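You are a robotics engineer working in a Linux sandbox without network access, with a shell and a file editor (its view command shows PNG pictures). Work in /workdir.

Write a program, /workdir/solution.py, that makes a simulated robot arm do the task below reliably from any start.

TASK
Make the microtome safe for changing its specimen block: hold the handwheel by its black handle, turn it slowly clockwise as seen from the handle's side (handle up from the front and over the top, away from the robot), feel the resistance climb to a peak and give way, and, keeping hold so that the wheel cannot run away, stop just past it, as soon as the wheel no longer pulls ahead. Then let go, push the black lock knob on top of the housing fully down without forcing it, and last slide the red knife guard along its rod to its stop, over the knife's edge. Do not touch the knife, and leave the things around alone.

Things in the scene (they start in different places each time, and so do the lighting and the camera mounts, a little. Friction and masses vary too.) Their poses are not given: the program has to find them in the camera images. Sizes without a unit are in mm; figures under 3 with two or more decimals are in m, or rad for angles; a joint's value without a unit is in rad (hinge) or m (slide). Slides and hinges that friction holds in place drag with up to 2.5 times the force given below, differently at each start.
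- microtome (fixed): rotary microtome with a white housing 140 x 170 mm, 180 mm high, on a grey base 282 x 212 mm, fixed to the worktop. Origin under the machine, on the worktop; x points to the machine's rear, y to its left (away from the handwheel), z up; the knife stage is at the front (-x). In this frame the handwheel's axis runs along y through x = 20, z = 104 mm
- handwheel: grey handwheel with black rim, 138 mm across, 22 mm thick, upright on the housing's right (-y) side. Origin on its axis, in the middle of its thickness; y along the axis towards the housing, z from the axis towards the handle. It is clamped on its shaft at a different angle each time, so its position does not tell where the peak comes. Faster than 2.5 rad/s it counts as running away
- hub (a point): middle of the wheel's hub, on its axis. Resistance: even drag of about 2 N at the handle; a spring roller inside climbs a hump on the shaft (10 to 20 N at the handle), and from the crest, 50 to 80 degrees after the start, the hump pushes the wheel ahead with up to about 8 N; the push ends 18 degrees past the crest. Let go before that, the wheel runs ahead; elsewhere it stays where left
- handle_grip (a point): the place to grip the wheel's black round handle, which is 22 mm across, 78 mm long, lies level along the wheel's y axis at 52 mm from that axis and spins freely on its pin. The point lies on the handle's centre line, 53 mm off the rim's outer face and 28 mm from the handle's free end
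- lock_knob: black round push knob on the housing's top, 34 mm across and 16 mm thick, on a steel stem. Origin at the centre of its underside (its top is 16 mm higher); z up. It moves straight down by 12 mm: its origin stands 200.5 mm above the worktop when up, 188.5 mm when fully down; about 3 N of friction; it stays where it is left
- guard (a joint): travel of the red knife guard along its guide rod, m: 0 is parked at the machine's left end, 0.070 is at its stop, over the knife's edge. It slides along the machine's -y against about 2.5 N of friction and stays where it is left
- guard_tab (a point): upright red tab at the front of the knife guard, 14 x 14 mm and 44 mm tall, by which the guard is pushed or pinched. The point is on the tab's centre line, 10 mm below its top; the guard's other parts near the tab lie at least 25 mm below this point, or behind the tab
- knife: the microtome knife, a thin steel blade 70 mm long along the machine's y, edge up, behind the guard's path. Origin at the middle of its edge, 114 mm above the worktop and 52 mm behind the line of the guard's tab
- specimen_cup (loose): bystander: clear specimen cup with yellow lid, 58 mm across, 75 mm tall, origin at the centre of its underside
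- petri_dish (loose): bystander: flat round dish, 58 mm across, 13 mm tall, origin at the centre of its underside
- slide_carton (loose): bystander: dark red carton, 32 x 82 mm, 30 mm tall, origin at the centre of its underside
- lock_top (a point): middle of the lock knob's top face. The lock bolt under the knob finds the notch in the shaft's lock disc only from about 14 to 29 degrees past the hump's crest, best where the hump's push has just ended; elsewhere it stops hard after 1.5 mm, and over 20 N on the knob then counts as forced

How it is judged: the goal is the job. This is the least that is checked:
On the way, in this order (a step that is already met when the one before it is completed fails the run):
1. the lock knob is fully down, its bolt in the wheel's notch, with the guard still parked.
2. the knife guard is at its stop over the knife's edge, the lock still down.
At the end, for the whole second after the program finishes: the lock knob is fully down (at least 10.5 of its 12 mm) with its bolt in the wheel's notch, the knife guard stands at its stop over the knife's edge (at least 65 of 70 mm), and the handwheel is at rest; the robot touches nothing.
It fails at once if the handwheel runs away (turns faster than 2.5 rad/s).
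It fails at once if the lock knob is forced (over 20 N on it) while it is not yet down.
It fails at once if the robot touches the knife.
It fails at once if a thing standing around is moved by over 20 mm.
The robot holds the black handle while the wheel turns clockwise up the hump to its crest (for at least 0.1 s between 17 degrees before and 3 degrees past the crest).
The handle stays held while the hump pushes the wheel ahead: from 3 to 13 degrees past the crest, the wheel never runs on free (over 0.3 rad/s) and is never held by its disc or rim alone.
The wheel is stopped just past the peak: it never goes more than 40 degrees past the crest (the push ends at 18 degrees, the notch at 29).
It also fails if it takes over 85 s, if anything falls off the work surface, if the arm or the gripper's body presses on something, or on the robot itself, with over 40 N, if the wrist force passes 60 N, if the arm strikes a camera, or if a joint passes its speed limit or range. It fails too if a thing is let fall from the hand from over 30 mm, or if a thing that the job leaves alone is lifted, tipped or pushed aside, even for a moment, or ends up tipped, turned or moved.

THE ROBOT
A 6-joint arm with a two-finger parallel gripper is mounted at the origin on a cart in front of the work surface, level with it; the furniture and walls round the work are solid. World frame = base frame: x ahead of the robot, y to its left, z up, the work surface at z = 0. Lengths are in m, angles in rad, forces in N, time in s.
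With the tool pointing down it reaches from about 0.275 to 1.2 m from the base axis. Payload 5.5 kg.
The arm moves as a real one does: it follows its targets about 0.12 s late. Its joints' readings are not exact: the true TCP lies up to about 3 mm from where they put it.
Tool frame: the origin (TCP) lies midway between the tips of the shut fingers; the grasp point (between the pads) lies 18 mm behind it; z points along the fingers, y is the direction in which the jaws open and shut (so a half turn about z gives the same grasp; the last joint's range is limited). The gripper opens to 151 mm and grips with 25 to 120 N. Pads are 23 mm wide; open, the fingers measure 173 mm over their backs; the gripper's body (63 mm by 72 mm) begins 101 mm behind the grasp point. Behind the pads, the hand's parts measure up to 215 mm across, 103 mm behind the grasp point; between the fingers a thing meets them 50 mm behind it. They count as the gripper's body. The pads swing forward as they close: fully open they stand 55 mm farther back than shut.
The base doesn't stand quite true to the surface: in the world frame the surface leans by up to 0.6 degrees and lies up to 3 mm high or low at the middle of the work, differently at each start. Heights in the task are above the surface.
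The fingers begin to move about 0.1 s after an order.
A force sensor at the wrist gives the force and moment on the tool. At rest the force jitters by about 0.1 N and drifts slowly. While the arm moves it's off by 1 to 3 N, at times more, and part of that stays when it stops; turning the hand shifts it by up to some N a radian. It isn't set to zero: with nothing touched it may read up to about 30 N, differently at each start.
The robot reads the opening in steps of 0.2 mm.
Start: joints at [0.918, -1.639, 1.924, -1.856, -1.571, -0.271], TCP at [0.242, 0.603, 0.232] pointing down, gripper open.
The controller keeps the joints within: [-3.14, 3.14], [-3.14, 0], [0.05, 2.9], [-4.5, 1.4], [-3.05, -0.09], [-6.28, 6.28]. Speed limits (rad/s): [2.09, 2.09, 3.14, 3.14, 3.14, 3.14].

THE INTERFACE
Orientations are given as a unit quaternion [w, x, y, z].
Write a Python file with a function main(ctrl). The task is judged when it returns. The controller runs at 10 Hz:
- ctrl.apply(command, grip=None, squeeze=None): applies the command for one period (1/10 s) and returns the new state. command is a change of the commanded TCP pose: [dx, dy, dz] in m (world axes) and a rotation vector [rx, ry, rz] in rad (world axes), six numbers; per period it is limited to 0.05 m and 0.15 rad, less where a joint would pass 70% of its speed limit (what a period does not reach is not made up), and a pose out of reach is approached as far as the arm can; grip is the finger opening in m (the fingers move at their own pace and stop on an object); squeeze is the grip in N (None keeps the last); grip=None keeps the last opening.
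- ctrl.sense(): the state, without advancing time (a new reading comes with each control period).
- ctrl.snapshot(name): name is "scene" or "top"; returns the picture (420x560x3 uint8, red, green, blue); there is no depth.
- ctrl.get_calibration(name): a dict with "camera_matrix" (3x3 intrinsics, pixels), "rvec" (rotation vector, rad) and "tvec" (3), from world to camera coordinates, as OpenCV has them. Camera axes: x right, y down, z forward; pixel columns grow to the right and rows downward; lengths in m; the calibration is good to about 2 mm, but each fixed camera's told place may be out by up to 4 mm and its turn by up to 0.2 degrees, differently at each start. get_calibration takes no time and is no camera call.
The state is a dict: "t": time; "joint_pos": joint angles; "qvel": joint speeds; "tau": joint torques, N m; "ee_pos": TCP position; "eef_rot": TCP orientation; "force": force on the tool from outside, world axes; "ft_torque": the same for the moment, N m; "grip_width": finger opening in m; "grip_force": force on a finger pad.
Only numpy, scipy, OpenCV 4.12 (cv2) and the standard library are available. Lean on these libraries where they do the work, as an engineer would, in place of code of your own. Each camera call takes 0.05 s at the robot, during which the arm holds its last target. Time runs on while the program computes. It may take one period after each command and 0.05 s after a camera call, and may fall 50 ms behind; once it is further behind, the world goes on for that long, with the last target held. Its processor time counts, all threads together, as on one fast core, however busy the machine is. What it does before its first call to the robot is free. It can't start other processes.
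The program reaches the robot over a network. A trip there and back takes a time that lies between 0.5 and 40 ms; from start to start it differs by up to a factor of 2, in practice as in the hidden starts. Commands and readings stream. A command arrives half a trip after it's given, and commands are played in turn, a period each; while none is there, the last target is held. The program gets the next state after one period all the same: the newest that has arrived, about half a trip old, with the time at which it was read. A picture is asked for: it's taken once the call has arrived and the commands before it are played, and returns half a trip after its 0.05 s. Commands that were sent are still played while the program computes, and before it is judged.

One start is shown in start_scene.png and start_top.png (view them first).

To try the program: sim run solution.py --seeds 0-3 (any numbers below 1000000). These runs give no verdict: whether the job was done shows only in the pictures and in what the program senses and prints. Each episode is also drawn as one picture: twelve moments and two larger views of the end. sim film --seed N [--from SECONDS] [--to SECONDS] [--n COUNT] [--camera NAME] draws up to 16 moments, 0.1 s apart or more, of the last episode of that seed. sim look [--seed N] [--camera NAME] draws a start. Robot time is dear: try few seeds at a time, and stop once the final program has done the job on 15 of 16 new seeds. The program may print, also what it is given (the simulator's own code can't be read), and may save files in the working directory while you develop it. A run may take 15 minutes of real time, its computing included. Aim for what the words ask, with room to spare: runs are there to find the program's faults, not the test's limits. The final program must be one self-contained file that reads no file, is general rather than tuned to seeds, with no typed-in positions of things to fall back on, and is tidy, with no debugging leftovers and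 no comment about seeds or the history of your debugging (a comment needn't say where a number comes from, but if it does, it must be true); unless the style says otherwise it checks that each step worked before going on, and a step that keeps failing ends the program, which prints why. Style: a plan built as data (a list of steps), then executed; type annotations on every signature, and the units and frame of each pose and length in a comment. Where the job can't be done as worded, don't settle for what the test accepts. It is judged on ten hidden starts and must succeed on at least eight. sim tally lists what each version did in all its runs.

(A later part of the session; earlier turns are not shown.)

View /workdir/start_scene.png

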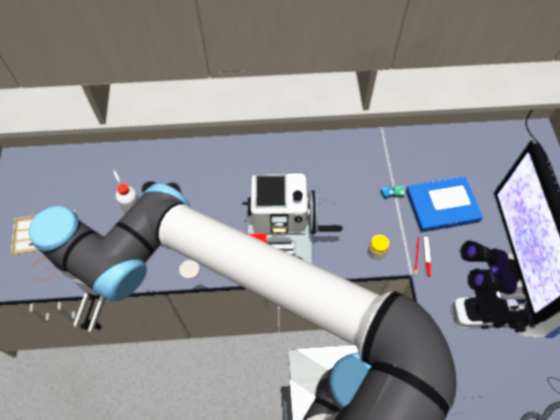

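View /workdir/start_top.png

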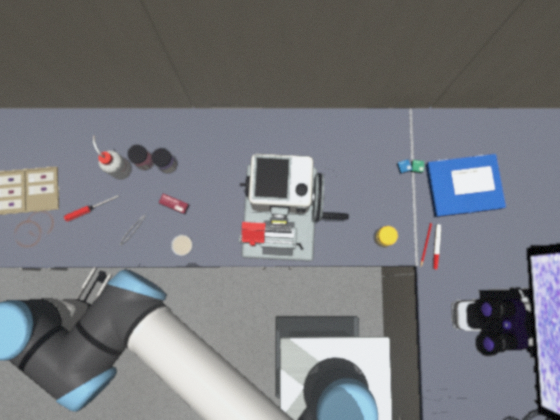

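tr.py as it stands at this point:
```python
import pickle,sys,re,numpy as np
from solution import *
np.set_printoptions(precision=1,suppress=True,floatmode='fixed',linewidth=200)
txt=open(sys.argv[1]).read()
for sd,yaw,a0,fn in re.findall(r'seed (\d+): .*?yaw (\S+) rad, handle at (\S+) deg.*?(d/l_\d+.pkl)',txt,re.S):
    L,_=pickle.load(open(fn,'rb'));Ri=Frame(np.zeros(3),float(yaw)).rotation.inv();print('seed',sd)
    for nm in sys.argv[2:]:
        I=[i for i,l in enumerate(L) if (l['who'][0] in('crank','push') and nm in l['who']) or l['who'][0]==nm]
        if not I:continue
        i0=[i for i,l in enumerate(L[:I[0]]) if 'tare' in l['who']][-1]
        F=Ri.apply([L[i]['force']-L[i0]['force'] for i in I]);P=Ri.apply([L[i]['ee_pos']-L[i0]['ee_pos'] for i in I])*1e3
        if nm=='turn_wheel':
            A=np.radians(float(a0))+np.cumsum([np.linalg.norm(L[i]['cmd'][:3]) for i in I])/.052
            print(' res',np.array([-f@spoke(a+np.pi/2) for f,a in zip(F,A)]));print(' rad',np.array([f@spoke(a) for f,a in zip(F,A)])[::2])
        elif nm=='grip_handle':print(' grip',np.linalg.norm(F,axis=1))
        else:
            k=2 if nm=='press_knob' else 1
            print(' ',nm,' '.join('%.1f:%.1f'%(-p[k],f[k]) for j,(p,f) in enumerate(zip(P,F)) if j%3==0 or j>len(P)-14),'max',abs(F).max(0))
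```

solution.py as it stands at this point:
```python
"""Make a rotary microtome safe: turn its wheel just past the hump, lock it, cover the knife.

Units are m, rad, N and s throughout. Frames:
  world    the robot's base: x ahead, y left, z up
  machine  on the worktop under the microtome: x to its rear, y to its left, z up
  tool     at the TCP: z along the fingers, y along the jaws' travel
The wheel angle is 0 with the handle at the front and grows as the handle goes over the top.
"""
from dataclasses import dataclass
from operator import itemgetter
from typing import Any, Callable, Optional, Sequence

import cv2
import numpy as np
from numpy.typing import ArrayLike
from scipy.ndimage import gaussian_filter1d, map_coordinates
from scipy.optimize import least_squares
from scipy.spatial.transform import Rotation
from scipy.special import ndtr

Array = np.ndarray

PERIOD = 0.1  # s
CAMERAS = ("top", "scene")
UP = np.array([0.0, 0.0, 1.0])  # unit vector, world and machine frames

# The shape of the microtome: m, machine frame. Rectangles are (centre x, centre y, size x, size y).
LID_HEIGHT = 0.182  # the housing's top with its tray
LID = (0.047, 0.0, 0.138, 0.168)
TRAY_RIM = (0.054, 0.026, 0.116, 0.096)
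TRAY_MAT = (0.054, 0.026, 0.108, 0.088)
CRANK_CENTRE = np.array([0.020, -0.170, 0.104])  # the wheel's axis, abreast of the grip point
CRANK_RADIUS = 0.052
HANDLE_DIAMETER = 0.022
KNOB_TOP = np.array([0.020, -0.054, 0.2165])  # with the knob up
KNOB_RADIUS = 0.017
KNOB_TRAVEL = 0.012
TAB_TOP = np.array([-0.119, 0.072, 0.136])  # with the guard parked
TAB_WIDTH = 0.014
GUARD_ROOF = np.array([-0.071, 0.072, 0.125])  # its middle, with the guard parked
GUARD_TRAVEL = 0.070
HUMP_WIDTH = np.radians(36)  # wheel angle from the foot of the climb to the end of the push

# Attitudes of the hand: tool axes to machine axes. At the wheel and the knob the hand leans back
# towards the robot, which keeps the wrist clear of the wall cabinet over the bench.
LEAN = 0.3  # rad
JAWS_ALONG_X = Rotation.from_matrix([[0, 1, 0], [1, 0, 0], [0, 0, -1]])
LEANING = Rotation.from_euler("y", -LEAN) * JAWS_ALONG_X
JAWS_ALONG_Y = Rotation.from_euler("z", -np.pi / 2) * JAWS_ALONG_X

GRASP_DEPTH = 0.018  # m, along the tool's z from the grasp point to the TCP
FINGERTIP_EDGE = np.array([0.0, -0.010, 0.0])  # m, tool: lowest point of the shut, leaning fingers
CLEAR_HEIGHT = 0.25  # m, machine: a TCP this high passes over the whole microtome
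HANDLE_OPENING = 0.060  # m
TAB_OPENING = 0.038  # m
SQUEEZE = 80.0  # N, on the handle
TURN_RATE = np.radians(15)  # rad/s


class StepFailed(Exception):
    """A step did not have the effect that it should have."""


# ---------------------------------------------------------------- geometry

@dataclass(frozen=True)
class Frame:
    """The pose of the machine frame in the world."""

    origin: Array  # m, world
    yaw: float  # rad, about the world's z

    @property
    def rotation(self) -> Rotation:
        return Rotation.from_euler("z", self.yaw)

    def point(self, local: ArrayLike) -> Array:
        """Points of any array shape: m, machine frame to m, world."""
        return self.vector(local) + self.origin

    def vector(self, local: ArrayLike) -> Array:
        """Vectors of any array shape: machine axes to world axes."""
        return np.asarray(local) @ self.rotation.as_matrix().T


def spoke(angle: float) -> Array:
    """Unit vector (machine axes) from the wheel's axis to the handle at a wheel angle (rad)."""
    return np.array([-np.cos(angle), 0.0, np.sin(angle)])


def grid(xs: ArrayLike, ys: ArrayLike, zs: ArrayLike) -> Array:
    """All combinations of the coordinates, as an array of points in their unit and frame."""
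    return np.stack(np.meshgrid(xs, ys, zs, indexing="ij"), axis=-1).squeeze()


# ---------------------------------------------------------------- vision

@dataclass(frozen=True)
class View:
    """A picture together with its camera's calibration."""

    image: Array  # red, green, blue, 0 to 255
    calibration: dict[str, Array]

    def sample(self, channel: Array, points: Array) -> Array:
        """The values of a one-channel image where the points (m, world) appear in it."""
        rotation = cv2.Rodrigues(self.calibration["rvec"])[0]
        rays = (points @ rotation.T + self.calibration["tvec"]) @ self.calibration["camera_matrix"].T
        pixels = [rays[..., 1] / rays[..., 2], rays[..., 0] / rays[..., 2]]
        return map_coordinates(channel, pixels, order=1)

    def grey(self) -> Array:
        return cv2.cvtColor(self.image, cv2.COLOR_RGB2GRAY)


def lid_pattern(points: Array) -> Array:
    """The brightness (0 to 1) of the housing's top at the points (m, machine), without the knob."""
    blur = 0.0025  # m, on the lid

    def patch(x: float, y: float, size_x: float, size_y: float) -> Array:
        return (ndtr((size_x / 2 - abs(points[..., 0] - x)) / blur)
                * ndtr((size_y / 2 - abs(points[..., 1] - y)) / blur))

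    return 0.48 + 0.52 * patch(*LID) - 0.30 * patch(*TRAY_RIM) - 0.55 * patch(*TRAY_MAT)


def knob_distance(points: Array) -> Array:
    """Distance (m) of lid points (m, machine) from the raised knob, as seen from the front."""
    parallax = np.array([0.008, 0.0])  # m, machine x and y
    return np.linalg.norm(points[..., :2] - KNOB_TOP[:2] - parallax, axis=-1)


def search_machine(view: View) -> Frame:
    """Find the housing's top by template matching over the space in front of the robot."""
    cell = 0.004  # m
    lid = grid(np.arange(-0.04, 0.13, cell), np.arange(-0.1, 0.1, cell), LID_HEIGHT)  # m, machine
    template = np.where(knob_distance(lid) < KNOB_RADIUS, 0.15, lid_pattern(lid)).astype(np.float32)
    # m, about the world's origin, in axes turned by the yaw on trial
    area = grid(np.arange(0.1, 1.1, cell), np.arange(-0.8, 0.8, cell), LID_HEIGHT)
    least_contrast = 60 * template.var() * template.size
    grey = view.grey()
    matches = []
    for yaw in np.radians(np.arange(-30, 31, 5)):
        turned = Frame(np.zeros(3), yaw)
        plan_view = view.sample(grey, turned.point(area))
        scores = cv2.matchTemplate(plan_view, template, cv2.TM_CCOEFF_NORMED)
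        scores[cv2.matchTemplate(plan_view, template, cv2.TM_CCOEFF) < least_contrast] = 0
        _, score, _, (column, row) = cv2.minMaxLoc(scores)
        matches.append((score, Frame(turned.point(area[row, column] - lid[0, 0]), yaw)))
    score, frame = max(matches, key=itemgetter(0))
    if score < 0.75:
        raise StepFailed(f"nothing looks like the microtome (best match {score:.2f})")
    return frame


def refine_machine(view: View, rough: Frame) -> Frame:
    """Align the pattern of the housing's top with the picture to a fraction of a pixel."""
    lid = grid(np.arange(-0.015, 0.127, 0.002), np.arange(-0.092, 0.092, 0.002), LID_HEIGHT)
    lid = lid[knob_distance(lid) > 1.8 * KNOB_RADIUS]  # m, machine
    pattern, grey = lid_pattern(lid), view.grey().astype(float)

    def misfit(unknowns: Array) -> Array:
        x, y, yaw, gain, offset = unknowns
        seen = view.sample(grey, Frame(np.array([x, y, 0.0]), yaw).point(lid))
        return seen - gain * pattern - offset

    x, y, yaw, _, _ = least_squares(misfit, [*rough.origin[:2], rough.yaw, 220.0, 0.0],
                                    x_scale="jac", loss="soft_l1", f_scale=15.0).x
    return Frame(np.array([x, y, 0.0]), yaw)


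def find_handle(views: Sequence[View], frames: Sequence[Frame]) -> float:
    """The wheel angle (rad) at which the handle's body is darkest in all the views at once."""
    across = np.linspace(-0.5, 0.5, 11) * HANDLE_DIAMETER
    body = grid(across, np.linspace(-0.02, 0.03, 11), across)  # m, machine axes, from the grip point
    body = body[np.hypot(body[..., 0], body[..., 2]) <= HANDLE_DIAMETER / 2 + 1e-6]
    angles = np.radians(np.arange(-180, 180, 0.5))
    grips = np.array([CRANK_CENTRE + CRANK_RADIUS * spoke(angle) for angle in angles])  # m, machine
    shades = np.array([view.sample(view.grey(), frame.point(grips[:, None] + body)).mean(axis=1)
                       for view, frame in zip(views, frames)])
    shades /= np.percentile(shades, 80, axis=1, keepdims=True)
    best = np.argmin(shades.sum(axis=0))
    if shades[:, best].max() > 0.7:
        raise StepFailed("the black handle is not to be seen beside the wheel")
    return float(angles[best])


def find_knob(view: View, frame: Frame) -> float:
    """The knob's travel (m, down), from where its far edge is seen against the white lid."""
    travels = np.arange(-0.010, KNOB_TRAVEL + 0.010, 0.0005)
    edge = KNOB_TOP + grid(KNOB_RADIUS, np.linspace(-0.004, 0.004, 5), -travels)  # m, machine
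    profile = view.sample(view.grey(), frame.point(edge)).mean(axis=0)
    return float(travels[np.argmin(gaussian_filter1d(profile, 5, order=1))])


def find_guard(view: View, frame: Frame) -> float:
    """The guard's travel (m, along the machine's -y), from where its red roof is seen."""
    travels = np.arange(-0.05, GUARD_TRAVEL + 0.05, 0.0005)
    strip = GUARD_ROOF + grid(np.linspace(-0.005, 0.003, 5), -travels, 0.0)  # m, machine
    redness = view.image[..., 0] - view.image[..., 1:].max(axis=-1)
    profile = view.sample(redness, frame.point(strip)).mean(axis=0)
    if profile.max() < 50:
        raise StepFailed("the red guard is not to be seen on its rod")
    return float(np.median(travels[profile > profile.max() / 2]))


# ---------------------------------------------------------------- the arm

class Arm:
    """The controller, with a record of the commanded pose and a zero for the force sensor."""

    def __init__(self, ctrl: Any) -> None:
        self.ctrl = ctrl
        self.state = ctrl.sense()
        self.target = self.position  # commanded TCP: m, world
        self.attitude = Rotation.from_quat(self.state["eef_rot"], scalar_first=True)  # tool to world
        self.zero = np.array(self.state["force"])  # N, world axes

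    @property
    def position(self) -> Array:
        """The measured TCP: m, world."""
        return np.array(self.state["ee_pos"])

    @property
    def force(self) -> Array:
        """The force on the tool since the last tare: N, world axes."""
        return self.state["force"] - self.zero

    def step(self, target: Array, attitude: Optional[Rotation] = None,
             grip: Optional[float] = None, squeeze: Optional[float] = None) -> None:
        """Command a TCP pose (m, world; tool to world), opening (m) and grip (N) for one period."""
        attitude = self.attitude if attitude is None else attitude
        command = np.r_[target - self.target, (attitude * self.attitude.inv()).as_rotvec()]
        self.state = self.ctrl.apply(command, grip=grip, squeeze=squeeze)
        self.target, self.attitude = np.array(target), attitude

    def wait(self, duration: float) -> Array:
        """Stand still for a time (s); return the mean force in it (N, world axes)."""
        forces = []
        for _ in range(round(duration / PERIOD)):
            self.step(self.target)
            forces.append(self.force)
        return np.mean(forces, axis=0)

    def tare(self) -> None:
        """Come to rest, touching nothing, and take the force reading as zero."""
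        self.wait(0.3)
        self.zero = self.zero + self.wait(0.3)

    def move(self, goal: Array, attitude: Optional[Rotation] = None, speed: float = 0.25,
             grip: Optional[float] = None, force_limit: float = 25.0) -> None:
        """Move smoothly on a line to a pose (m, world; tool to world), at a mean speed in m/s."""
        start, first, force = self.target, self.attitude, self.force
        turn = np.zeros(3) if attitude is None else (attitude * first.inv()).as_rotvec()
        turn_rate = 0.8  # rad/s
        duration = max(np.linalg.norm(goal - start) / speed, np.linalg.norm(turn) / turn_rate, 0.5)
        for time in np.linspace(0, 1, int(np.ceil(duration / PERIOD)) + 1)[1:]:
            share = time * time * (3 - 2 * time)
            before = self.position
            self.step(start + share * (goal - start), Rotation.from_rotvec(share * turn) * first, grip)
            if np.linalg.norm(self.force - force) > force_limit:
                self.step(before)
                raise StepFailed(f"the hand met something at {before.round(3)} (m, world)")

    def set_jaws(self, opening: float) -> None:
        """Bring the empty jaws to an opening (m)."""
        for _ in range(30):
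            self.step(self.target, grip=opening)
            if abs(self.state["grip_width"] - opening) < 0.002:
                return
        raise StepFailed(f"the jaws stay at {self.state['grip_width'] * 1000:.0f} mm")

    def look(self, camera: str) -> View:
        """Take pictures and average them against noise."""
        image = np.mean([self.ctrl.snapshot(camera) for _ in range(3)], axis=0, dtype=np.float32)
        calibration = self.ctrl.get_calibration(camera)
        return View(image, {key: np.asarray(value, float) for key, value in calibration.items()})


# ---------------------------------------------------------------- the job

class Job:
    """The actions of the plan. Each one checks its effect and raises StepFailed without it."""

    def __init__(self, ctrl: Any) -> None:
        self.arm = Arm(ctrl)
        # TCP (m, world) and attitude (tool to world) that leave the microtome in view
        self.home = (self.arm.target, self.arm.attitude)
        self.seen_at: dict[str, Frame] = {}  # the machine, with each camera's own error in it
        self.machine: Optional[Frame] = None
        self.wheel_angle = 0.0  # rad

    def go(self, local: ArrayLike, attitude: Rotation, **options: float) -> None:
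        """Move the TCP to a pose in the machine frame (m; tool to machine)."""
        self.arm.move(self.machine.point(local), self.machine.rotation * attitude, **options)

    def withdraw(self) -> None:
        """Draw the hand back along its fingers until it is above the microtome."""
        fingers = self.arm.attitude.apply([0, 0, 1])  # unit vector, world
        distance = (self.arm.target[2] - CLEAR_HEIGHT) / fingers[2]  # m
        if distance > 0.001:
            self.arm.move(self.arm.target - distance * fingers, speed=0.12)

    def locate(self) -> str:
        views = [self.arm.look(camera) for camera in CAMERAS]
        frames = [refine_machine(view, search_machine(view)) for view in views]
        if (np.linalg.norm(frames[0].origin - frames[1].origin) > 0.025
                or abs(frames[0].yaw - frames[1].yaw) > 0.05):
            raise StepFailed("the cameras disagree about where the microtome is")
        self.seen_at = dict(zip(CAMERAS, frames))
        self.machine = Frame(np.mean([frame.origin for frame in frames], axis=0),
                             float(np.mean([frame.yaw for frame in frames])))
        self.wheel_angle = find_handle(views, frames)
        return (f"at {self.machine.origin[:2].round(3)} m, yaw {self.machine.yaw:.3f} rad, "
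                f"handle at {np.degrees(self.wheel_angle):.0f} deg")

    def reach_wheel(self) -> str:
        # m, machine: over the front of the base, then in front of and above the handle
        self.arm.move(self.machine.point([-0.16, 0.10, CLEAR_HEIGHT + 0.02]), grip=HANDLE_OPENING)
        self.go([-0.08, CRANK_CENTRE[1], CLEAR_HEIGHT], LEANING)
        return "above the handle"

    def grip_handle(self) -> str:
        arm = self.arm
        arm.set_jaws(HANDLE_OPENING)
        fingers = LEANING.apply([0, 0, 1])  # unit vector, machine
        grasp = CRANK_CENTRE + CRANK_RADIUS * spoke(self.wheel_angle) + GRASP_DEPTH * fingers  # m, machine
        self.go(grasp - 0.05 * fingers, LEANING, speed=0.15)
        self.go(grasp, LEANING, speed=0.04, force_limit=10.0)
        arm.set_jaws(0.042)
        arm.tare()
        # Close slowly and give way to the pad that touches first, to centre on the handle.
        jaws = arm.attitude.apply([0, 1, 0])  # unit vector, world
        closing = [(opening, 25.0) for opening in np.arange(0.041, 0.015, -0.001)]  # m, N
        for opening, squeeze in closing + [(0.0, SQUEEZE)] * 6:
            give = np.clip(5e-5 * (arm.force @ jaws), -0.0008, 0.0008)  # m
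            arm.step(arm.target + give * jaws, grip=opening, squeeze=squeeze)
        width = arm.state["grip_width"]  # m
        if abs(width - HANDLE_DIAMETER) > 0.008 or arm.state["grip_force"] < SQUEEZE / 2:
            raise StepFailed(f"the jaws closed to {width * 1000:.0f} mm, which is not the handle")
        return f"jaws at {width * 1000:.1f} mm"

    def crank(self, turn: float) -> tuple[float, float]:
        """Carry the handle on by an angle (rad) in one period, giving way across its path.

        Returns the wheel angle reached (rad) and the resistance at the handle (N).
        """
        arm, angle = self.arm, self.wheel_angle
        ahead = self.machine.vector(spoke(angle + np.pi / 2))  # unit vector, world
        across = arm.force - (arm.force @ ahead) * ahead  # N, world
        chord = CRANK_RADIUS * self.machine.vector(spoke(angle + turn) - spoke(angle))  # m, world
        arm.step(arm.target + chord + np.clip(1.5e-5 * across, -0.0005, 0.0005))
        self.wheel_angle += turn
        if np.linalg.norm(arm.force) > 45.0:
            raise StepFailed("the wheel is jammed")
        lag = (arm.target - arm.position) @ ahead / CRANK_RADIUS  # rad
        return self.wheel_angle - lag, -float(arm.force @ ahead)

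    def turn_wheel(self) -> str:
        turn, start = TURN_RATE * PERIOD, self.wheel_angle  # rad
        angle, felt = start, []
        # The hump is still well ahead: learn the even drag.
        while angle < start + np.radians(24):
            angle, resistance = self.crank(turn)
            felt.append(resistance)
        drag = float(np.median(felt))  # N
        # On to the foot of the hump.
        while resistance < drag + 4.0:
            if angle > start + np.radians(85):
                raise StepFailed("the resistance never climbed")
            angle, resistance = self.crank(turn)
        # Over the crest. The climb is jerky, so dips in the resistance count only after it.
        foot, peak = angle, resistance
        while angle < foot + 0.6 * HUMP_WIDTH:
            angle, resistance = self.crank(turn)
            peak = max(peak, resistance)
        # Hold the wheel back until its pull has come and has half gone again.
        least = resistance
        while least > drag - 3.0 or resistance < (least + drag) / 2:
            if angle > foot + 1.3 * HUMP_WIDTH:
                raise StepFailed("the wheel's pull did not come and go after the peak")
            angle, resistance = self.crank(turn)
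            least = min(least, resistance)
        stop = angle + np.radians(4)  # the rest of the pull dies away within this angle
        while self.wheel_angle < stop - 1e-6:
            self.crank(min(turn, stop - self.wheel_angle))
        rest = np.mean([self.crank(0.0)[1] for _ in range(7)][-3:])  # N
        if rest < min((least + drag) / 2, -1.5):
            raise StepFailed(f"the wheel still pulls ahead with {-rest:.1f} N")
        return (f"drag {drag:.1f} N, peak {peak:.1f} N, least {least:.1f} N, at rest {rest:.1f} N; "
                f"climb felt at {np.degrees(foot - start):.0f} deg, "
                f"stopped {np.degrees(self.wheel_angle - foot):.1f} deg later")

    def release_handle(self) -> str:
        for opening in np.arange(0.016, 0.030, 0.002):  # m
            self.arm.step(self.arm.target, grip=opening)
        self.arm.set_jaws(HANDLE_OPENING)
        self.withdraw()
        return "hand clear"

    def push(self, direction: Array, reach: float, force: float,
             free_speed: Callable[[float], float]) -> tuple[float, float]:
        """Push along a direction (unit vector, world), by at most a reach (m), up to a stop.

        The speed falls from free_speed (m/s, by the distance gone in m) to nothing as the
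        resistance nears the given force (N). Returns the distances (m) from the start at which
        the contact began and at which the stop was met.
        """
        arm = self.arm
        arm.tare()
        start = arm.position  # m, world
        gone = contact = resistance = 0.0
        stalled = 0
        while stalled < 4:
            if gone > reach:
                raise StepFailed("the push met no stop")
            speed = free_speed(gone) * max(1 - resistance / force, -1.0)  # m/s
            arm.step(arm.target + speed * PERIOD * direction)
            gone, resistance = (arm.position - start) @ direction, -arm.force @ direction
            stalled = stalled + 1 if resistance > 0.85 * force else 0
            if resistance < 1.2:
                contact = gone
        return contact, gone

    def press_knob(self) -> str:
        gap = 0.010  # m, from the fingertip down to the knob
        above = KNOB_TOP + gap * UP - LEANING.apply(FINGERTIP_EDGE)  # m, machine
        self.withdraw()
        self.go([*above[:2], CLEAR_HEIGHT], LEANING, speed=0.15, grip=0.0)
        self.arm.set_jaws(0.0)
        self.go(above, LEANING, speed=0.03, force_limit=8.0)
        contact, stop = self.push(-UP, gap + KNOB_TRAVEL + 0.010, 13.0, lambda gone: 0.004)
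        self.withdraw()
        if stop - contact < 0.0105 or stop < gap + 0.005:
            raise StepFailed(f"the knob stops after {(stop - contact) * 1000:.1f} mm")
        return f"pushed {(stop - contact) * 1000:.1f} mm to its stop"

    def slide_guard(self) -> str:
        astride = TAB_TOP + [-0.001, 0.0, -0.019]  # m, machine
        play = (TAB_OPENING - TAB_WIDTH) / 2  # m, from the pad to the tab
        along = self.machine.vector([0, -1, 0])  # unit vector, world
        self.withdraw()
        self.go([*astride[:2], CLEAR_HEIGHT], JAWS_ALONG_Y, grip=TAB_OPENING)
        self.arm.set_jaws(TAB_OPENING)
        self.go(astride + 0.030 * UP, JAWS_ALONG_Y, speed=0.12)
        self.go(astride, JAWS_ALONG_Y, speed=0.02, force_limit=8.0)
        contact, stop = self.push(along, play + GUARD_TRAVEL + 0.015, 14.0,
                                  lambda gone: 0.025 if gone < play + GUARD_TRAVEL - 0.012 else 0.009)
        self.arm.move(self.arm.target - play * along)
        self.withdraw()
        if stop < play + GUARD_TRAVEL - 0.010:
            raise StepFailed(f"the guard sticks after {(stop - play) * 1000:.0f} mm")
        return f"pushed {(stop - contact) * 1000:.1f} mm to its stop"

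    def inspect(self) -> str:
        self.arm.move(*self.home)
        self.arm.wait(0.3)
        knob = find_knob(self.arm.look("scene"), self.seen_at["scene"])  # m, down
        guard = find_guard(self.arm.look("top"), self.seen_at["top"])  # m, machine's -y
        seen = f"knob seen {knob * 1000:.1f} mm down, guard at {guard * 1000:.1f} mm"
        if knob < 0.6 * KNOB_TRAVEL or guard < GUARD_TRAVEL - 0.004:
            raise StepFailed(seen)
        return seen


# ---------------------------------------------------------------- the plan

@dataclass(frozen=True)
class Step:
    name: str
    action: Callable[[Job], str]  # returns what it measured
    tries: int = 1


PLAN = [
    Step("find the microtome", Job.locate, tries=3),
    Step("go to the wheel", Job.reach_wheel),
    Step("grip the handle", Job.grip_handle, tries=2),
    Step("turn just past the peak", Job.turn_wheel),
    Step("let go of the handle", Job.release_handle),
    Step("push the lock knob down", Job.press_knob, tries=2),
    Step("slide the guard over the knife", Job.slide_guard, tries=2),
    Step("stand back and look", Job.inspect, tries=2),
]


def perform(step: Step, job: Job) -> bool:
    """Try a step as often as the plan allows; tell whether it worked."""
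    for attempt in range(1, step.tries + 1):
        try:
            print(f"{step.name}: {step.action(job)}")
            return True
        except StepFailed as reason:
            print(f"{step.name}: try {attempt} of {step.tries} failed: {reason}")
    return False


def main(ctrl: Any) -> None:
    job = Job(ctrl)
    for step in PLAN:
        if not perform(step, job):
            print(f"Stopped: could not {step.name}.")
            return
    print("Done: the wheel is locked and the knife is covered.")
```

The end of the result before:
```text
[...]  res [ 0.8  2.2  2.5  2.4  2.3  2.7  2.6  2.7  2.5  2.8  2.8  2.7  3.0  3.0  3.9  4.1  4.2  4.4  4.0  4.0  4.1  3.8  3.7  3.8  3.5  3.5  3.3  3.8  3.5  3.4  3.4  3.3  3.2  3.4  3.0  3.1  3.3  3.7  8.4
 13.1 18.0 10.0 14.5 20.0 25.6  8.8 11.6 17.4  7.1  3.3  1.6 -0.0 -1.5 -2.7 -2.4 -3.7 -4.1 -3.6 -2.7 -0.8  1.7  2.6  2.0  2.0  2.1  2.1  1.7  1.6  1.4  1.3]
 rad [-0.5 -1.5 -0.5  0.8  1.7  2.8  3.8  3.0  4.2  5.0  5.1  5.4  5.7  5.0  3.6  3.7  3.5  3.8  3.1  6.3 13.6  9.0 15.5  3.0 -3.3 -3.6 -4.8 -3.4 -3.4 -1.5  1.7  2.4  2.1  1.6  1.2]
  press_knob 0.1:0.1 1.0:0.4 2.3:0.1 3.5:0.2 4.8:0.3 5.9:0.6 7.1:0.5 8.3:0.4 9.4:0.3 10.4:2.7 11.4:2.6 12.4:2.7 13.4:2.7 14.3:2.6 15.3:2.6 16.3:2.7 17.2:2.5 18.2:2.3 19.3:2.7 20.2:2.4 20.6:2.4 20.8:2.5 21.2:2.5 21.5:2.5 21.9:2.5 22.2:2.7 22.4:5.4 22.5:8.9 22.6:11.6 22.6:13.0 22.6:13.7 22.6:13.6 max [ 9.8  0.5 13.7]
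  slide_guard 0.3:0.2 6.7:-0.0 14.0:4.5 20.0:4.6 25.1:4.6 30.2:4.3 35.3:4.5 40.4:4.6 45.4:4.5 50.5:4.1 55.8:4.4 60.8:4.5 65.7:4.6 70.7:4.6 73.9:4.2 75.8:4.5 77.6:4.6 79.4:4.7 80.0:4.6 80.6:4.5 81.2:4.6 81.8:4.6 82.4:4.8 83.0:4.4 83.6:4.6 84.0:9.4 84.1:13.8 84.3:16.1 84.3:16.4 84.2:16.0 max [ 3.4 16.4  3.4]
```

```bash
cd /workdir; cat > vel.py <<'E'
import pickle,sys,re,numpy as np
from solution import *
np.set_printoptions(precision=2,suppress=True,linewidth=200)
def fk(q):
    T=np.eye(4)
    for qi,di,ai,al in zip(q,[.1807,0,0,.17415,.11985,.11655+.2645],[0,-.6127,-.57155,0,0,0],[np.pi/2,0,0,np.pi/2,-np.pi/2,0]):
        c,s,ca,sa=np.cos(qi),np.sin(qi),np.cos(al),np.sin(al)
        T=T@np.array([[c,-s*ca,s*sa,ai*c],[s,c*ca,-c*sa,ai*s],[0,sa,ca,di],[0,0,0,1]]);yield T[:3,3]*[-1,-1,1]
for fn in re.findall(r'd/l_\d+.pkl',open(sys.argv[1]).read()):
    L,P=pickle.load(open(fn,'rb'))
    v=np.array([np.linalg.norm(list(fk(l['joint_pos']+1e-3*l['qvel']))[-1]-list(fk(l['joint_pos']))[-1])/1e-3/.052 for l in L if 'turn_wheel' in l['who']])
    cl=[]
    for l in L:
        J=list(fk(l['joint_pos']));ax=(J[4]-J[5])/np.linalg.norm(J[4]-J[5])
        cl+=[np.hypot(max(.6-p[0],0),max(.64-p[2],0))-.05 for p in(J[4],J[4]+.06*ax,J[3])]
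    print(fn,'hand speed as rad/s: median %.2f top'%np.median(v),np.sort(v)[-3:],'cabinet clearance %.3f'%min(cl))
E
python3 vel.py log; python3 - <<'E'
import pickle,numpy as np
from solution import *
for i in range(14):
    d=pickle.load(open(f'/workdir/d/s{i}.pkl','rb'));v=View(np.mean(d['scene'],0,dtype=np.float32),d['scene_c']);print(round(find_knob(v,refine_machine(v,search_machine(v)))*1e3,1),end=' ')
E
```

View /workdir/pics/film_18_1.png

```text
d/l_1628133.pkl hand speed as rad/s: median 0.26 top [0.31 0.32 0.35] cabinet clearance 0.090
d/l_1540464.pkl hand speed as rad/s: median 0.26 top [0.33 0.35 0.36] cabinet clearance 0.080
7.0 8.0 8.0 8.0 6.0 8.0 5.5 8.0 6.0 7.0 5.5 5.5 7.0 5.5
```

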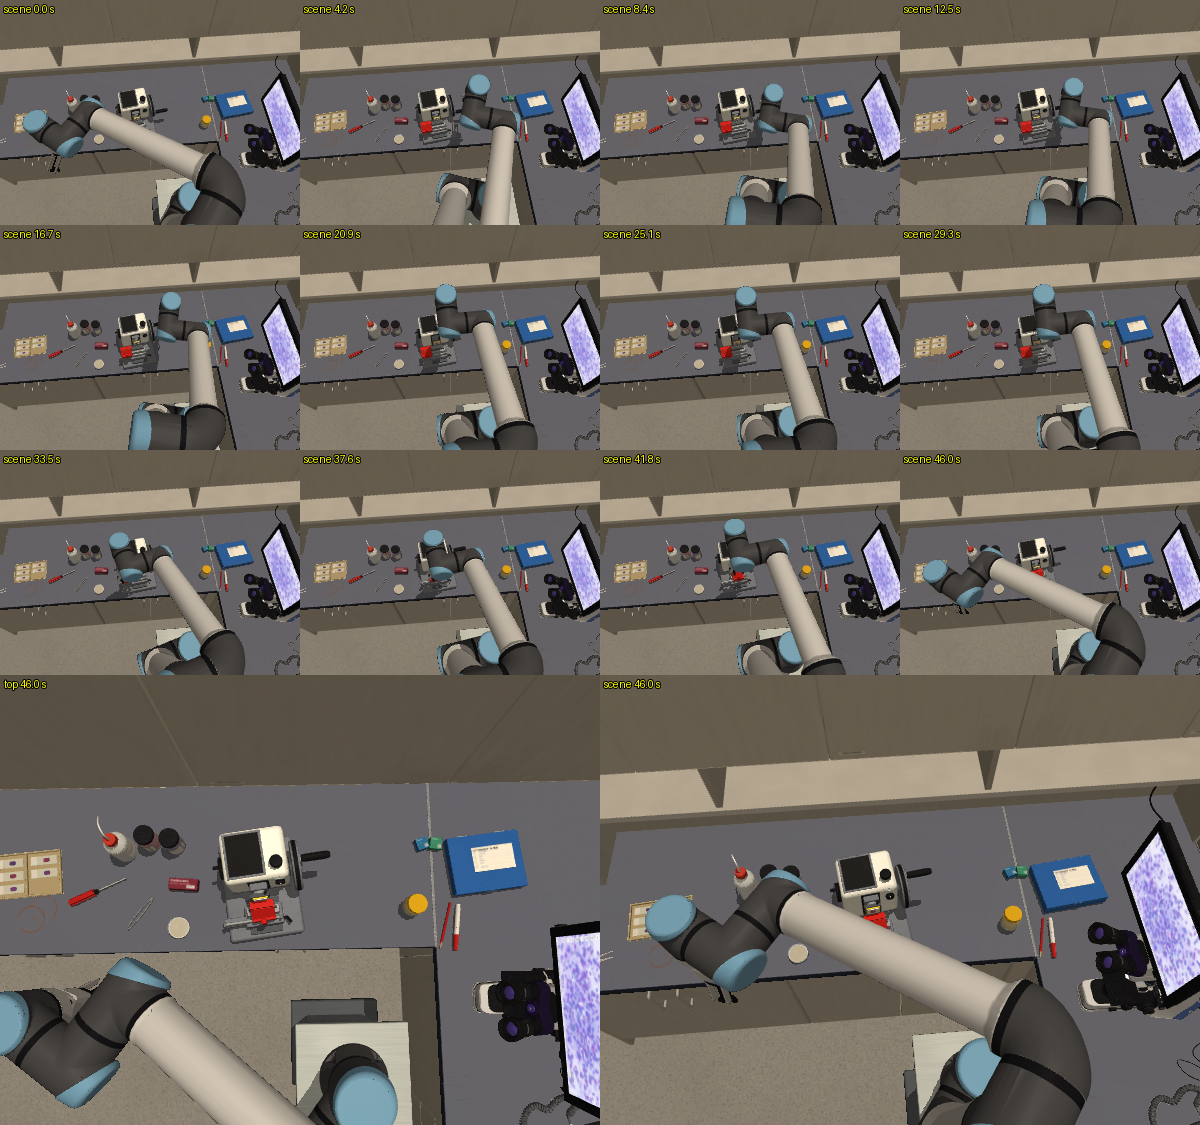

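```bash
cd /workdir; python3 - <<'E'
s=open('solution.py').read()
def rep(a,b):
    global s
    assert s.count(a)==1,a
    s=s.replace(a,b)
def between(a,b,new):
    global s
    i=s.index(a);j=s.index(b,i);s=s[:i]+new+s[j:]
between('def find_knob','def find_guard','''def find_knob(view: View, frame: Frame) -> float:
    """The height (m, machine) at which the knob's far edge is seen against the white lid."""
    rises = np.arange(-0.035, 0.010, 0.00025)  # m, from the top of the raised knob
    edge = KNOB_TOP + grid(KNOB_RADIUS, np.linspace(-0.004, 0.004, 5), rises)  # m, machine
    profile = view.sample(view.grey(), frame.point(edge)).mean(axis=0)
    if np.ptp(profile) < 60:
        raise StepFailed("the black knob is not to be seen on the housing")
    return float(KNOB_TOP[2] + rises[profile < (profile.min() + profile.max()) / 2].max())


''')
rep("gaussian_filter1d, ","")
rep('''        self.wheel_angle = 0.0  # rad
''','''        self.wheel_angle = 0.0  # rad
        self.knob_up = 0.0  # m, machine: the height at which the raised knob is seen
''')
rep('''        self.wheel_angle = find_handle(views, frames)
''','''        self.wheel_angle = find_handle(views, frames)
        self.knob_up = find_knob(views[CAMERAS.index("scene")], self.seen_at["scene"])
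''')
rep('''    def locate(self)''','''    def stand_back_and_look(self) -> tuple[float, float]:
        """The travels (m) of the knob (down) and the guard (machine's -y), as the cameras see them."""
        self.withdraw()
        self.arm.move(*self.home)
        self.arm.wait(0.3)
        knob = self.knob_up - find_knob(self.arm.look("scene"), self.seen_at["scene"])
        return knob, find_guard(self.arm.look("top"), self.seen_at["top"])

    def locate(self)''')
rep('''            raise StepFailed("the wheel is jammed")
''','''            raise StepFailed("the wheel is jammed")
        self.check_hold()
''')
between('        width = arm.state["grip_width"]  # m','    def crank','''        self.check_hold()
        return f"jaws at {arm.state['grip_width'] * 1000:.1f} mm"

    def check_hold(self) -> None:
        width = self.arm.state["grip_width"]  # m
        if abs(width - HANDLE_DIAMETER) > 0.010 or self.arm.state["grip_force"] < SQUEEZE / 2:
            raise StepFailed(f"the jaws, at {width * 1000:.0f} mm, do not hold the handle")

''')
between('        contact, stop = self.push(-UP','    def slide_guard','''        felt = self.push(-UP, gap + KNOB_TRAVEL + 0.010, 0.004, 0.004)
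        knob, _ = self.stand_back_and_look()
        result = f"at a stop after {felt * 1000:.1f} mm by feel, {knob * 1000:.1f} mm by sight"
        if knob < KNOB_IN_NOTCH:
            raise StepFailed(f"the knob is {result}")
        return result

''')
between('        contact, stop = self.push(along','\n\n# ---------------------------------------------------------------- the plan','''        felt = self.push(along, play + GUARD_TRAVEL, 0.025, 0.008)
        self.arm.move(self.arm.target - play * along)
        knob, guard = self.stand_back_and_look()
        result = f"at a stop after {felt * 1000:.1f} mm by feel, {guard * 1000:.1f} mm by sight"
        if guard < GUARD_TRAVEL - 0.004:
            raise StepFailed(f"the guard is {result}")
        if knob < KNOB_IN_NOTCH:
            raise StepFailed("the lock knob is no longer down")
        return result
''')
rep("self.push(-UP, gap + KNOB_TRAVEL + 0.010, 0.004, 0.004)","self.push(-UP, gap + KNOB_TRAVEL, speed=0.004, final_speed=0.004)")
rep("0.025, 0.008)","speed=0.025, final_speed=0.008)")
between('    def push(','    def press_knob','''    def push(self, direction: Array, distance: float, speed: float, final_speed: float) -> float:
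        """Push along a direction (unit vector, world) to a stop expected at a distance (m).

        The hand goes at speed, near the stop at final_speed (m/s), and slows to a halt as the
        resistance nears PUSH_FORCE. Returns how far (m) it travelled in contact.
        """
        arm = self.arm
        doubt = 0.012  # m, either way of where the stop is expected
        arm.tare()
        start = arm.position  # m, world
        gone = contact = resistance = 0.0  # m from the start, m from the start, N
        stalled = 0
        while stalled < 4:
            if gone > distance + doubt:
                raise StepFailed("the push met no stop")
            pace = speed if gone < distance - doubt else final_speed  # m/s
            arm.step(arm.target + pace * max(1 - resistance / PUSH_FORCE, -1.0) * PERIOD * direction)
            gone, resistance = (arm.position - start) @ direction, -arm.force @ direction
            stalled = stalled + 1 if resistance > 0.88 * PUSH_FORCE else 0
            if resistance < 1.2:
                contact = gone
        return gone - contact

''')
rep('''TURN_RATE =''','''PUSH_FORCE = 12.0  # N, on the knob and the guard: above their friction, well below forcing
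TURN_RATE =''')
rep('''KNOB_TRAVEL = 0.012
''','''KNOB_TRAVEL = 0.012
KNOB_IN_NOTCH = 0.007  # travel midway between the knob's two stops: on the disc and in the notch
''')
# a second try at the guard starts from where the guard was last seen
rep('''        self.knob_up = 0.0''','''        self.guard_travel = 0.0  # m, along the machine's -y, as last seen
        self.knob_travel = 0.0  # m, down, as last seen
        self.knob_up = 0.0''')
between('    def stand_back_and_look','    def locate','''    def stand_back_and_look(self) -> None:
        """Clear the cameras' view and measure the travels of the knob and the guard."""
        self.withdraw()
        self.arm.move(*self.home)
        self.arm.wait(0.3)
        self.knob_travel = self.knob_up - find_knob(self.arm.look("scene"), self.seen_at["scene"])
        self.guard_travel = find_guard(self.arm.look("top"), self.seen_at["top"])

''')
rep("knob, _ = self.stand","self.stand");rep("knob, guard = self.stand","self.stand")
rep('f"at a stop after {felt * 1000:.1f} mm by feel, {knob * 1000:.1f} mm by sight"','f"pushed {felt * 1000:.1f} mm to a stop, seen {self.knob_travel * 1000:.1f} mm down"')
rep('f"at a stop after {felt * 1000:.1f} mm by feel, {guard * 1000:.1f} mm by sight"','f"pushed {felt * 1000:.1f} mm to a stop, seen at {self.guard_travel * 1000:.1f} mm"')
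rep('f"the knob is {result}"','f"the bolt is not in its notch: {result}"')
rep('f"the guard is {result}"','f"the guard is short of its stop: {result}"')
s=s.replace("if knob < KNOB","if self.knob_travel < KNOB");rep("if guard < G","if self.guard_travel < G")
rep("[-0.001, 0.0, -0.019]","[-0.001, -self.guard_travel, -0.019]")
rep("play + GUARD_TRAVEL, speed","play + GUARD_TRAVEL - self.guard_travel, speed")
rep('''    Step("stand back and look", Job.inspect, tries=2),
''','')
open('solution.py','w').write(s)
E
cat solution.py logw.py > dev.py; sim run dev.py --seeds 20-24 | tee log; python3 tr.py log turn_wheel press_knob; python3 vel.py log
```

```text
seed 20: ran (48.08 s, 0.43 s of it while the program computed)
  peaks (forces smoothed over 0.04 s; joint_speed as a share of its limit): {'wrist_N': 17.37, 'joint_speed': 0.49}
  printed:
    find the microtome: at [0.537 0.174] m, yaw 0.017 rad, handle at -21 deg
    go to the wheel: above the handle
    grip the handle: jaws at 18.3 mm
    turn just past the peak: drag 2.9 N, peak 17.1 N, least -3.0 N, at rest 2.3 N; climb felt at 53 deg, stopped 36.8 deg later
    let go of the handle: hand clear
    push the lock knob down: pushed 12.5 mm to a stop, seen 12.0 mm down
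    slide the guard over the knife: pushed 70.9 mm to a stop, seen at 69.3 mm
    Done: the wheel is locked and the knife is covered.
    d/l_1404739.pkl
seed 21: ran (47.66 s, 0.43 s of it while the program computed)
  peaks (forces smoothed over 0.04 s; joint_speed as a share of its limit): {'wrist_N': 21.97, 'joint_speed': 0.42}
  printed:
    find the microtome: at [0.569 0.204] m, yaw -0.111 rad, handle at 50 deg
    go to the wheel: above the handle
    grip the handle: jaws at 18.3 mm
    turn just past the peak: drag 3.1 N, peak 17.9 N, least -4.9 N, at rest 1.3 N; climb felt at 45 deg, stopped 37.6 deg later
    let go of the handle: hand clear
    push the lock knob down: pushed 12.6 mm to a stop, seen 12.5 mm down
    slide the guard over the knife: pushed 73.1 mm to a stop, seen at 69.8 mm
    Done: the wheel is locked and the knife is covered.
    d/l_1297536.pkl
seed 22: ran (52.21 s, 0.41 s of it while the program computed)
  peaks (forces smoothed over 0.04 s; joint_speed as a share of its limit): {'wrist_N': 26.66, 'joint_speed': 0.49}
  printed:
    find the microtome: at [0.538 0.139] m, yaw 0.052 rad, handle at 48 deg
    go to the wheel: above the handle
    grip the handle: jaws at 16.6 mm
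    turn just past the peak: drag 4.3 N, peak 22.2 N, least -3.3 N, at rest 2.0 N; climb felt at 58 deg, stopped 35.1 deg later
    let go of the handle: hand clear
    push the lock knob down: pushed 12.5 mm to a stop, seen 12.3 mm down
    slide the guard over the knife: pushed 72.8 mm to a stop, seen at 69.8 mm
    Done: the wheel is locked and the knife is covered.
    d/l_1478757.pkl
seed 23: ran (48.03 s, 0.43 s of it while the program computed)
  peaks (forces smoothed over 0.04 s; joint_speed as a share of its limit): {'wrist_N': 26.59, 'joint_speed': 0.43}
  printed:
    find the microtome: at [0.559 0.206] m, yaw -0.111 rad, handle at 44 deg
    go to the wheel: above the handle
    grip the handle: jaws at 18.0 mm
    turn just past the peak: drag 3.5 N, peak 23.1 N, least -4.6 N, at rest 2.0 N; climb felt at 49 deg, stopped 37.2 deg later
    let go of the handle: hand clear
    push the lock knob down: pushed 12.6 mm to a stop, seen 12.0 mm down
    slide the guard over the knife: pushed 71.6 mm to a stop, seen at 70.3 mm
    Done: the wheel is locked and the knife is covered.
    d/l_1158587.pkl
seed 24: ran (50.18 s, 0.47 s of it while the program computed)
  peaks (forces smoothed over 0.04 s; joint_speed as a share of its limit): {'wrist_N': 31.93, 'joint_speed': 0.49}
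  printed:
    find the microtome: at [0.536 0.171] m, yaw 0.015 rad, handle at 20 deg
    go to the wheel: above the handle
    grip the handle: jaws at 16.6 mm
    turn just past the peak: drag 4.0 N, peak 25.0 N, least -3.6 N, at rest 1.0 N; climb felt at 55 deg, stopped 37.5 deg later
    let go of the handle: hand clear
    push the lock knob down: pushed 12.7 mm to a stop, seen 11.5 mm down
    slide the guard over the knife: pushed 72.7 mm to a stop, seen at 69.0 mm
    Done: the wheel is locked and the knife is covered.
    d/l_1678573.pkl
seed 20 drawn, picture: /workdir/pics/film_23_20.png
seed 21 drawn, picture: /workdir/pics/film_23_21.png
seed 22 drawn, picture: /workdir/pics/film_23_22.png
seed 23 drawn, picture: /workdir/pics/film_23_23.png
seed 24 drawn, picture: /workdir/pics/film_23_24.png
5 run
seed 20
 res [ 0.6  2.6  2.3  2.5  2.6  2.8  2.6  2.5  2.8  2.7  2.2  3.3  3.5  3.7  3.5  3.7  3.8  3.9  3.6  3.6  3.9  3.8  3.7  4.0  4.1  3.9  3.8  4.0  3.7  3.5  3.8  3.5  3.7  3.3  3.5  3.2  6.1  9.6 12.8
  7.1 10.5 13.7 16.9  9.7  9.6  7.7  6.4  5.0  2.7  0.7 -0.4 -1.8 -2.5 -2.8 -3.3 -3.2 -2.6 -1.5  0.3  1.7  2.2  2.0  2.1  2.2  2.1  2.2  2.2  2.2]
 rad [-0.9 -2.6 -2.9 -3.5 -3.9 -4.3 -5.9 -6.2 -6.3 -6.0 -6.1 -5.8 -5.6 -5.5 -5.1 -4.9 -4.6 -4.2 -4.9 -6.0 -2.8 -1.3  0.5 -1.6 -3.9 -6.7 -8.2 -7.6 -5.7 -2.1 -0.7 -0.2  0.0  0.0]
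  press_knob 0.1:0.2 1.1:0.0 2.3:0.3 3.5:0.2 4.7:0.1 5.8:0.4 7.1:0.0 8.0:2.6 9.1:2.3 10.1:2.4 11.0:2.3 12.0:2.5 13.0:2.4 13.9:2.4 14.9:2.4 15.9:2.6 16.9:2.7 17.7:2.7 18.1:2.9 18.4:2.9 18.7:3.0 19.0:2.8 19.4:2.8 19.6:2.8 19.9:2.8 20.2:5.4 20.2:8.6 20.3:10.9 20.4:12.1 20.3:12.7 20.4:12.7 max [ 8.3  0.6 12.7]
seed 21
 res [-1.0  2.7  2.3  2.2  2.2  2.2  3.4  3.4  3.4  3.1  3.1  3.2  3.3  3.4  3.2  3.0  2.9  3.1  3.0  2.9  3.0  3.1  3.0  2.9  3.0  3.0  3.0  2.5  2.3  3.1  2.7  7.5 15.1 10.1 17.3 10.0 18.0 14.1  8.9
  5.7  5.7  4.7  3.0  1.6 -0.1 -0.8 -2.4 -2.9 -4.3 -5.0 -3.9 -2.4 -2.7 -1.0  1.2  1.4  1.3  1.4  1.5  1.4  1.5  1.4  1.1]
 rad [ 4.6  3.5  0.1 -1.4 -1.7 -1.5 -1.8 -2.1 -2.6 -2.4 -2.5 -2.1 -2.7 -2.8 -2.6 -2.4  3.5  3.7  2.4 -2.8 -3.3 -4.0 -4.4 -5.0 -4.9 -4.5 -4.0 -3.6 -3.0 -2.6 -2.2 -1.9]
  press_knob 0.0:0.1 1.1:0.1 2.3:0.1 3.4:0.0 4.7:0.3 5.8:0.2 7.0:-0.3 8.3:0.0 9.2:2.5 10.2:2.6 11.1:2.6 12.1:2.4 13.0:2.7 14.0:2.4 14.9:2.2 15.9:2.5 16.9:2.3 17.9:2.5 18.6:2.4 18.8:2.5 19.2:2.4 19.5:2.4 19.8:2.4 20.1:2.5 20.4:2.4 20.6:5.6 20.7:8.8 20.8:11.0 20.8:12.3 20.8:12.9 20.8:12.8 max [ 9.7  1.5 12.9]
seed 22
 res [-0.5  3.3  3.6  4.3  4.7  4.9  5.0  4.9  4.7  4.9  4.9  4.7  4.6  4.3  4.2  5.5  5.4  5.3  5.2  5.3  5.8  5.5  5.4  5.2  5.2  5.4  5.0  5.0  4.8  4.9  4.8  4.9  4.8  4.8  4.5  4.4  4.4  4.4  7.1
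 14.6 10.4 18.9 22.8 10.1 11.4 11.2  8.6  7.6  6.5  4.8  3.1  1.5 -0.0 -0.9 -1.5 -3.0 -2.0 -2.7 -2.1 -0.7  1.0  2.6  2.5  2.5  2.4  2.4  2.3  2.3  2.4  2.2]
 rad [ 4.0  6.5 10.6 12.9 13.2 12.2 11.7 10.9 11.0 10.7 10.4  9.9  9.4  9.3  9.0  8.9  8.4  8.0  8.0  8.5  8.9 11.5  8.0  7.4  6.4  6.2  6.8  6.7  7.1  7.4  7.4  7.1  6.8  6.0  5.4]
  press_knob -0.0:0.2 1.0:0.2 2.3:0.2 3.3:0.1 4.6:0.3 5.8:0.4 7.0:0.1 8.2:0.2 9.3:0.2 10.5:0.4 11.5:2.7 12.4:2.9 13.3:2.9 14.2:2.9 15.2:2.8 16.1:2.9 17.0:3.0 17.9:2.8 18.8:2.9 19.7:2.7 20.7:2.6 21.0:2.8 21.3:2.8 21.6:2.7 21.9:2.5 22.2:2.5 22.5:2.6 22.8:2.5 23.2:4.2 23.2:7.8 23.3:11.0 23.4:12.8 23.3:13.4 23.4:13.1 max [ 9.5  1.1 13.4]
seed 23
 res [-0.9  3.2  2.9  2.9  2.5  3.0  3.1  2.8  3.6  4.4  4.5  4.4  4.1  4.2  3.9  4.1  4.0  3.6  3.7  3.6  3.3  3.6  3.7  3.7  3.8  3.6  3.1  3.2  3.0  2.9  3.4  3.5  5.9 12.9  7.4 15.6 23.5 10.4 10.8
  8.9  8.1  7.0  5.5  3.9  2.3  0.8 -0.5 -1.6 -2.5 -4.1 -4.3 -4.5 -4.0 -2.4 -0.6  1.4  2.7  2.3  2.1  2.2  2.2  2.2  2.1  2.0  1.9]
 rad [ 3.5  3.9  6.0  6.5  6.6  6.6  6.1  5.9  5.8  5.4  5.1  4.8  4.6  4.5  3.9  3.9  5.3  5.2 12.8  5.0  3.7  3.0  1.6  1.2  1.2  1.6  2.3  3.0  3.5  3.2  2.9  2.6  2.3]
  press_knob 0.1:0.3 1.1:0.3 2.2:0.5 3.3:0.6 4.5:0.5 5.7:0.3 6.7:2.6 7.7:2.6 8.6:2.6 9.5:2.6 10.5:2.6 11.4:2.6 12.3:2.5 13.3:2.5 14.2:2.5 15.2:2.7 16.1:2.9 16.4:2.8 16.7:3.0 17.0:3.0 17.3:2.8 17.6:3.0 17.9:3.0 18.2:3.0 18.5:5.2 18.5:8.2 18.7:11.0 18.7:12.4 18.7:12.8 18.7:12.8 max [ 8.1  1.6 12.8]
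seed 24
 res [ 0.2  2.4  2.4  3.0  3.7  3.7  3.9  4.0  4.2  4.4  4.6  4.3  5.0  4.8  5.8  5.6  5.7  5.7  5.2  5.1  5.4  5.3  5.2  5.1  5.2  4.8  4.7  4.7  4.6  4.8  4.5  4.6  4.3  4.2  4.0  4.6  4.3  9.5 15.4
  6.9 12.6 18.7 25.5  8.8 13.8 20.8 11.4  5.0  3.3  1.6 -0.2 -1.8 -3.0 -2.9 -2.7 -3.5 -3.5 -2.3 -0.2  1.8  2.7  2.7  2.2  2.0  2.1  1.7  1.3  1.1  0.6]
 rad [-0.4  0.9  4.6  7.9 10.3 12.3 13.5 12.7 12.8 11.9 12.0 11.4 10.3 10.0  9.1  8.9  8.9  8.3  7.5 15.3 12.2 18.4  9.6  3.4  2.8  1.8  1.9  2.3  3.4  5.1  6.2  6.1  5.1  4.2  3.7]
  press_knob -0.0:0.2 1.1:0.3 2.3:0.1 3.4:0.5 4.6:0.4 5.7:0.3 6.9:0.4 8.1:0.6 9.0:3.2 9.9:3.2 10.8:2.9 11.7:2.9 12.6:2.9 13.5:3.0 14.5:2.8 15.3:3.3 16.3:3.5 17.1:3.2 18.0:3.1 18.6:3.2 18.9:3.3 19.2:3.1 19.5:2.9 19.8:2.9 20.1:3.0 20.4:2.8 20.6:5.5 20.7:8.8 20.8:11.4 20.8:13.0 20.8:13.2 20.8:12.9 max [ 8.5  1.3 13.2]
d/l_1404739.pkl hand speed as rad/s: median 0.25 top [0.4  0.41 0.8 ] cabinet clearance 0.100
d/l_1297536.pkl hand speed as rad/s: median 0.25 top [0.31 0.32 0.47] cabinet clearance 0.075
d/l_1478757.pkl hand speed as rad/s: median 0.27 top [0.31 0.33 0.34] cabinet clearance 0.089
d/l_1158587.pkl hand speed as rad/s: median 0.26 top [0.32 0.32 0.33] cabinet clearance 0.085
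d/l_1678573.pkl hand speed as rad/s: median 0.25 top [0.34 0.35 0.56] cabinet clearance 0.102
```

```bash
cd /workdir; python3 - <<'E'
s=open('solution.py').read()
i=s.index("        # Close slowly and give way");j=s.index("        for opening, squeeze in closing")
s=s[:i]+'''        self.centre_on_handle()
        # Close slowly, giving way to what is left of the offset, then squeeze.
        jaws = arm.attitude.apply([0, 1, 0])  # unit vector, world
        closing = [(width, 25.0) for width in np.arange(arm.state["grip_width"], 0.015, -0.001)]  # m, N
'''+s[j:]
s=s.replace('''        arm.set_jaws(0.042)
        arm.tare()
''','')
s=s.replace('''    def check_hold(''','''    def centre_on_handle(self) -> None:
        """Close until one pad touches, then shift the hand, so as not to shove the wheel round."""
        arm = self.arm
        jaws = arm.attitude.apply([0, 1, 0])  # unit vector, world
        openings = np.arange(0.042, HANDLE_DIAMETER, -0.001)  # m
        arm.set_jaws(openings[0])
        arm.tare()
        for opening in openings:
            arm.step(arm.target, grip=opening, squeeze=25.0)
            touch = arm.force @ jaws  # N
            if abs(touch) > 0.7:
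                offset = np.sign(touch) * (arm.state["grip_width"] - HANDLE_DIAMETER) / 2  # m
                arm.move(arm.target + offset * jaws)
                return

    def check_hold(''')
open('solution.py','w').write(s)
E
cat solution.py logw.py > dev.py; sim run dev.py --seeds 22,24 | tee log; python3 tr.py log centre_on_handle grip_handle turn_wheel | grep -v centre
```

```text
seed 22: ran (52.49 s, 0.59 s of it while the program computed)
  peaks (forces smoothed over 0.04 s; joint_speed as a share of its limit): {'wrist_N': 23.37, 'joint_speed': 0.49}
  printed:
    find the microtome: at [0.538 0.139] m, yaw 0.052 rad, handle at 48 deg
    go to the wheel: above the handle
    grip the handle: jaws at 17.1 mm
    turn just past the peak: drag 2.7 N, peak 18.9 N, least -6.3 N, at rest 1.8 N; climb felt at 53 deg, stopped 35.8 deg later
    let go of the handle: hand clear
    push the lock knob down: pushed 12.7 mm to a stop, seen 12.3 mm down
    slide the guard over the knife: pushed 72.6 mm to a stop, seen at 69.8 mm
    Done: the wheel is locked and the knife is covered.
    d/l_1478757.pkl
seed 24: ran (50.88 s, 0.47 s of it while the program computed)
  peaks (forces smoothed over 0.04 s; joint_speed as a share of its limit): {'wrist_N': 26.62, 'joint_speed': 0.49}
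  printed:
    find the microtome: at [0.536 0.171] m, yaw 0.015 rad, handle at 20 deg
    go to the wheel: above the handle
    grip the handle: jaws at 17.4 mm
    turn just past the peak: drag 2.9 N, peak 23.4 N, least -3.9 N, at rest 1.7 N; climb felt at 50 deg, stopped 37.8 deg later
    let go of the handle: hand clear
    push the lock knob down: pushed 12.7 mm to a stop, seen 11.5 mm down
    slide the guard over the knife: pushed 73.0 mm to a stop, seen at 69.0 mm
    Done: the wheel is locked and the knife is covered.
    d/l_1678573.pkl
seed 22 drawn, picture: /workdir/pics/film_25_22.png
seed 24 drawn, picture: /workdir/pics/film_25_24.png
2 run
seed 22
 grip [ 0.2  0.4  0.4  0.3  0.4  0.5  0.3  0.4  0.4  0.2  0.2  0.3  0.7  2.3  4.0  3.9  3.3  2.7  2.3 12.4 12.1 10.6  8.9  7.7  6.9]
 res [-0.7  3.0  2.7  2.4  2.7  2.8  2.6  2.6  2.5  2.5  2.8  4.3  3.9  3.9  3.8  4.1  3.9  3.6  3.5  3.9  3.4  3.8  3.6  3.8  3.5  3.3  3.3  3.2  3.4  3.6  3.3  3.4  3.5  3.2  3.4  6.6 13.6  9.8 17.7
 19.2 16.8  8.3  6.7  8.0  6.6  5.2  3.9  2.4  0.6 -0.3 -2.0 -2.9 -3.7 -6.2 -3.9 -3.5 -2.3 -0.6  1.5  1.8  1.8  1.8  1.8  1.9  1.9  1.9  2.0]
 rad [ 6.0  5.3  3.8  2.7  2.5  3.0  3.3  2.8  3.0  2.3  2.2  1.8  1.9  1.8  1.5  1.6  1.4  1.1  5.6  6.3  4.3  1.0  0.7 -0.3 -0.5 -0.8 -0.3  0.5  0.7  1.1  0.9  0.6  0.7  0.6]
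seed 24
 grip [0.6 0.7 0.6 0.6 0.6 0.5 0.7 0.6 0.6 0.6 2.7 4.2 3.7 3.1 2.1 4.8 5.2 4.1 2.8 2.0 1.4]
 res [-0.5  2.3  2.2  2.2  1.8  2.5  2.3  2.3  2.2  3.5  3.5  3.2  3.2  3.4  3.4  3.4  3.4  3.7  3.5  3.3  3.4  3.3  3.5  3.3  3.3  3.1  3.1  3.0  3.6  3.3  3.2  2.9  2.9  3.8  8.8 14.5  6.5 11.3 17.3
 23.7  9.4 14.2 20.8  3.3  4.0  2.2  1.2 -0.4 -1.4 -2.9 -3.3 -3.3 -4.1 -3.9 -2.9 -1.4  0.2  1.7  1.6  1.6  1.8  1.6  1.7  1.8  1.6  1.6]
 rad [-0.2 -2.8 -0.5  0.8  1.3  0.5  1.2  1.6  1.9  1.3  1.6  1.3  1.1  0.9  0.6  0.6  1.3  5.7  2.9  9.6  1.1  9.3 -2.6 -4.0 -4.7 -4.6 -4.1 -2.5 -0.8  0.5  0.4  0.4  0.3]
```

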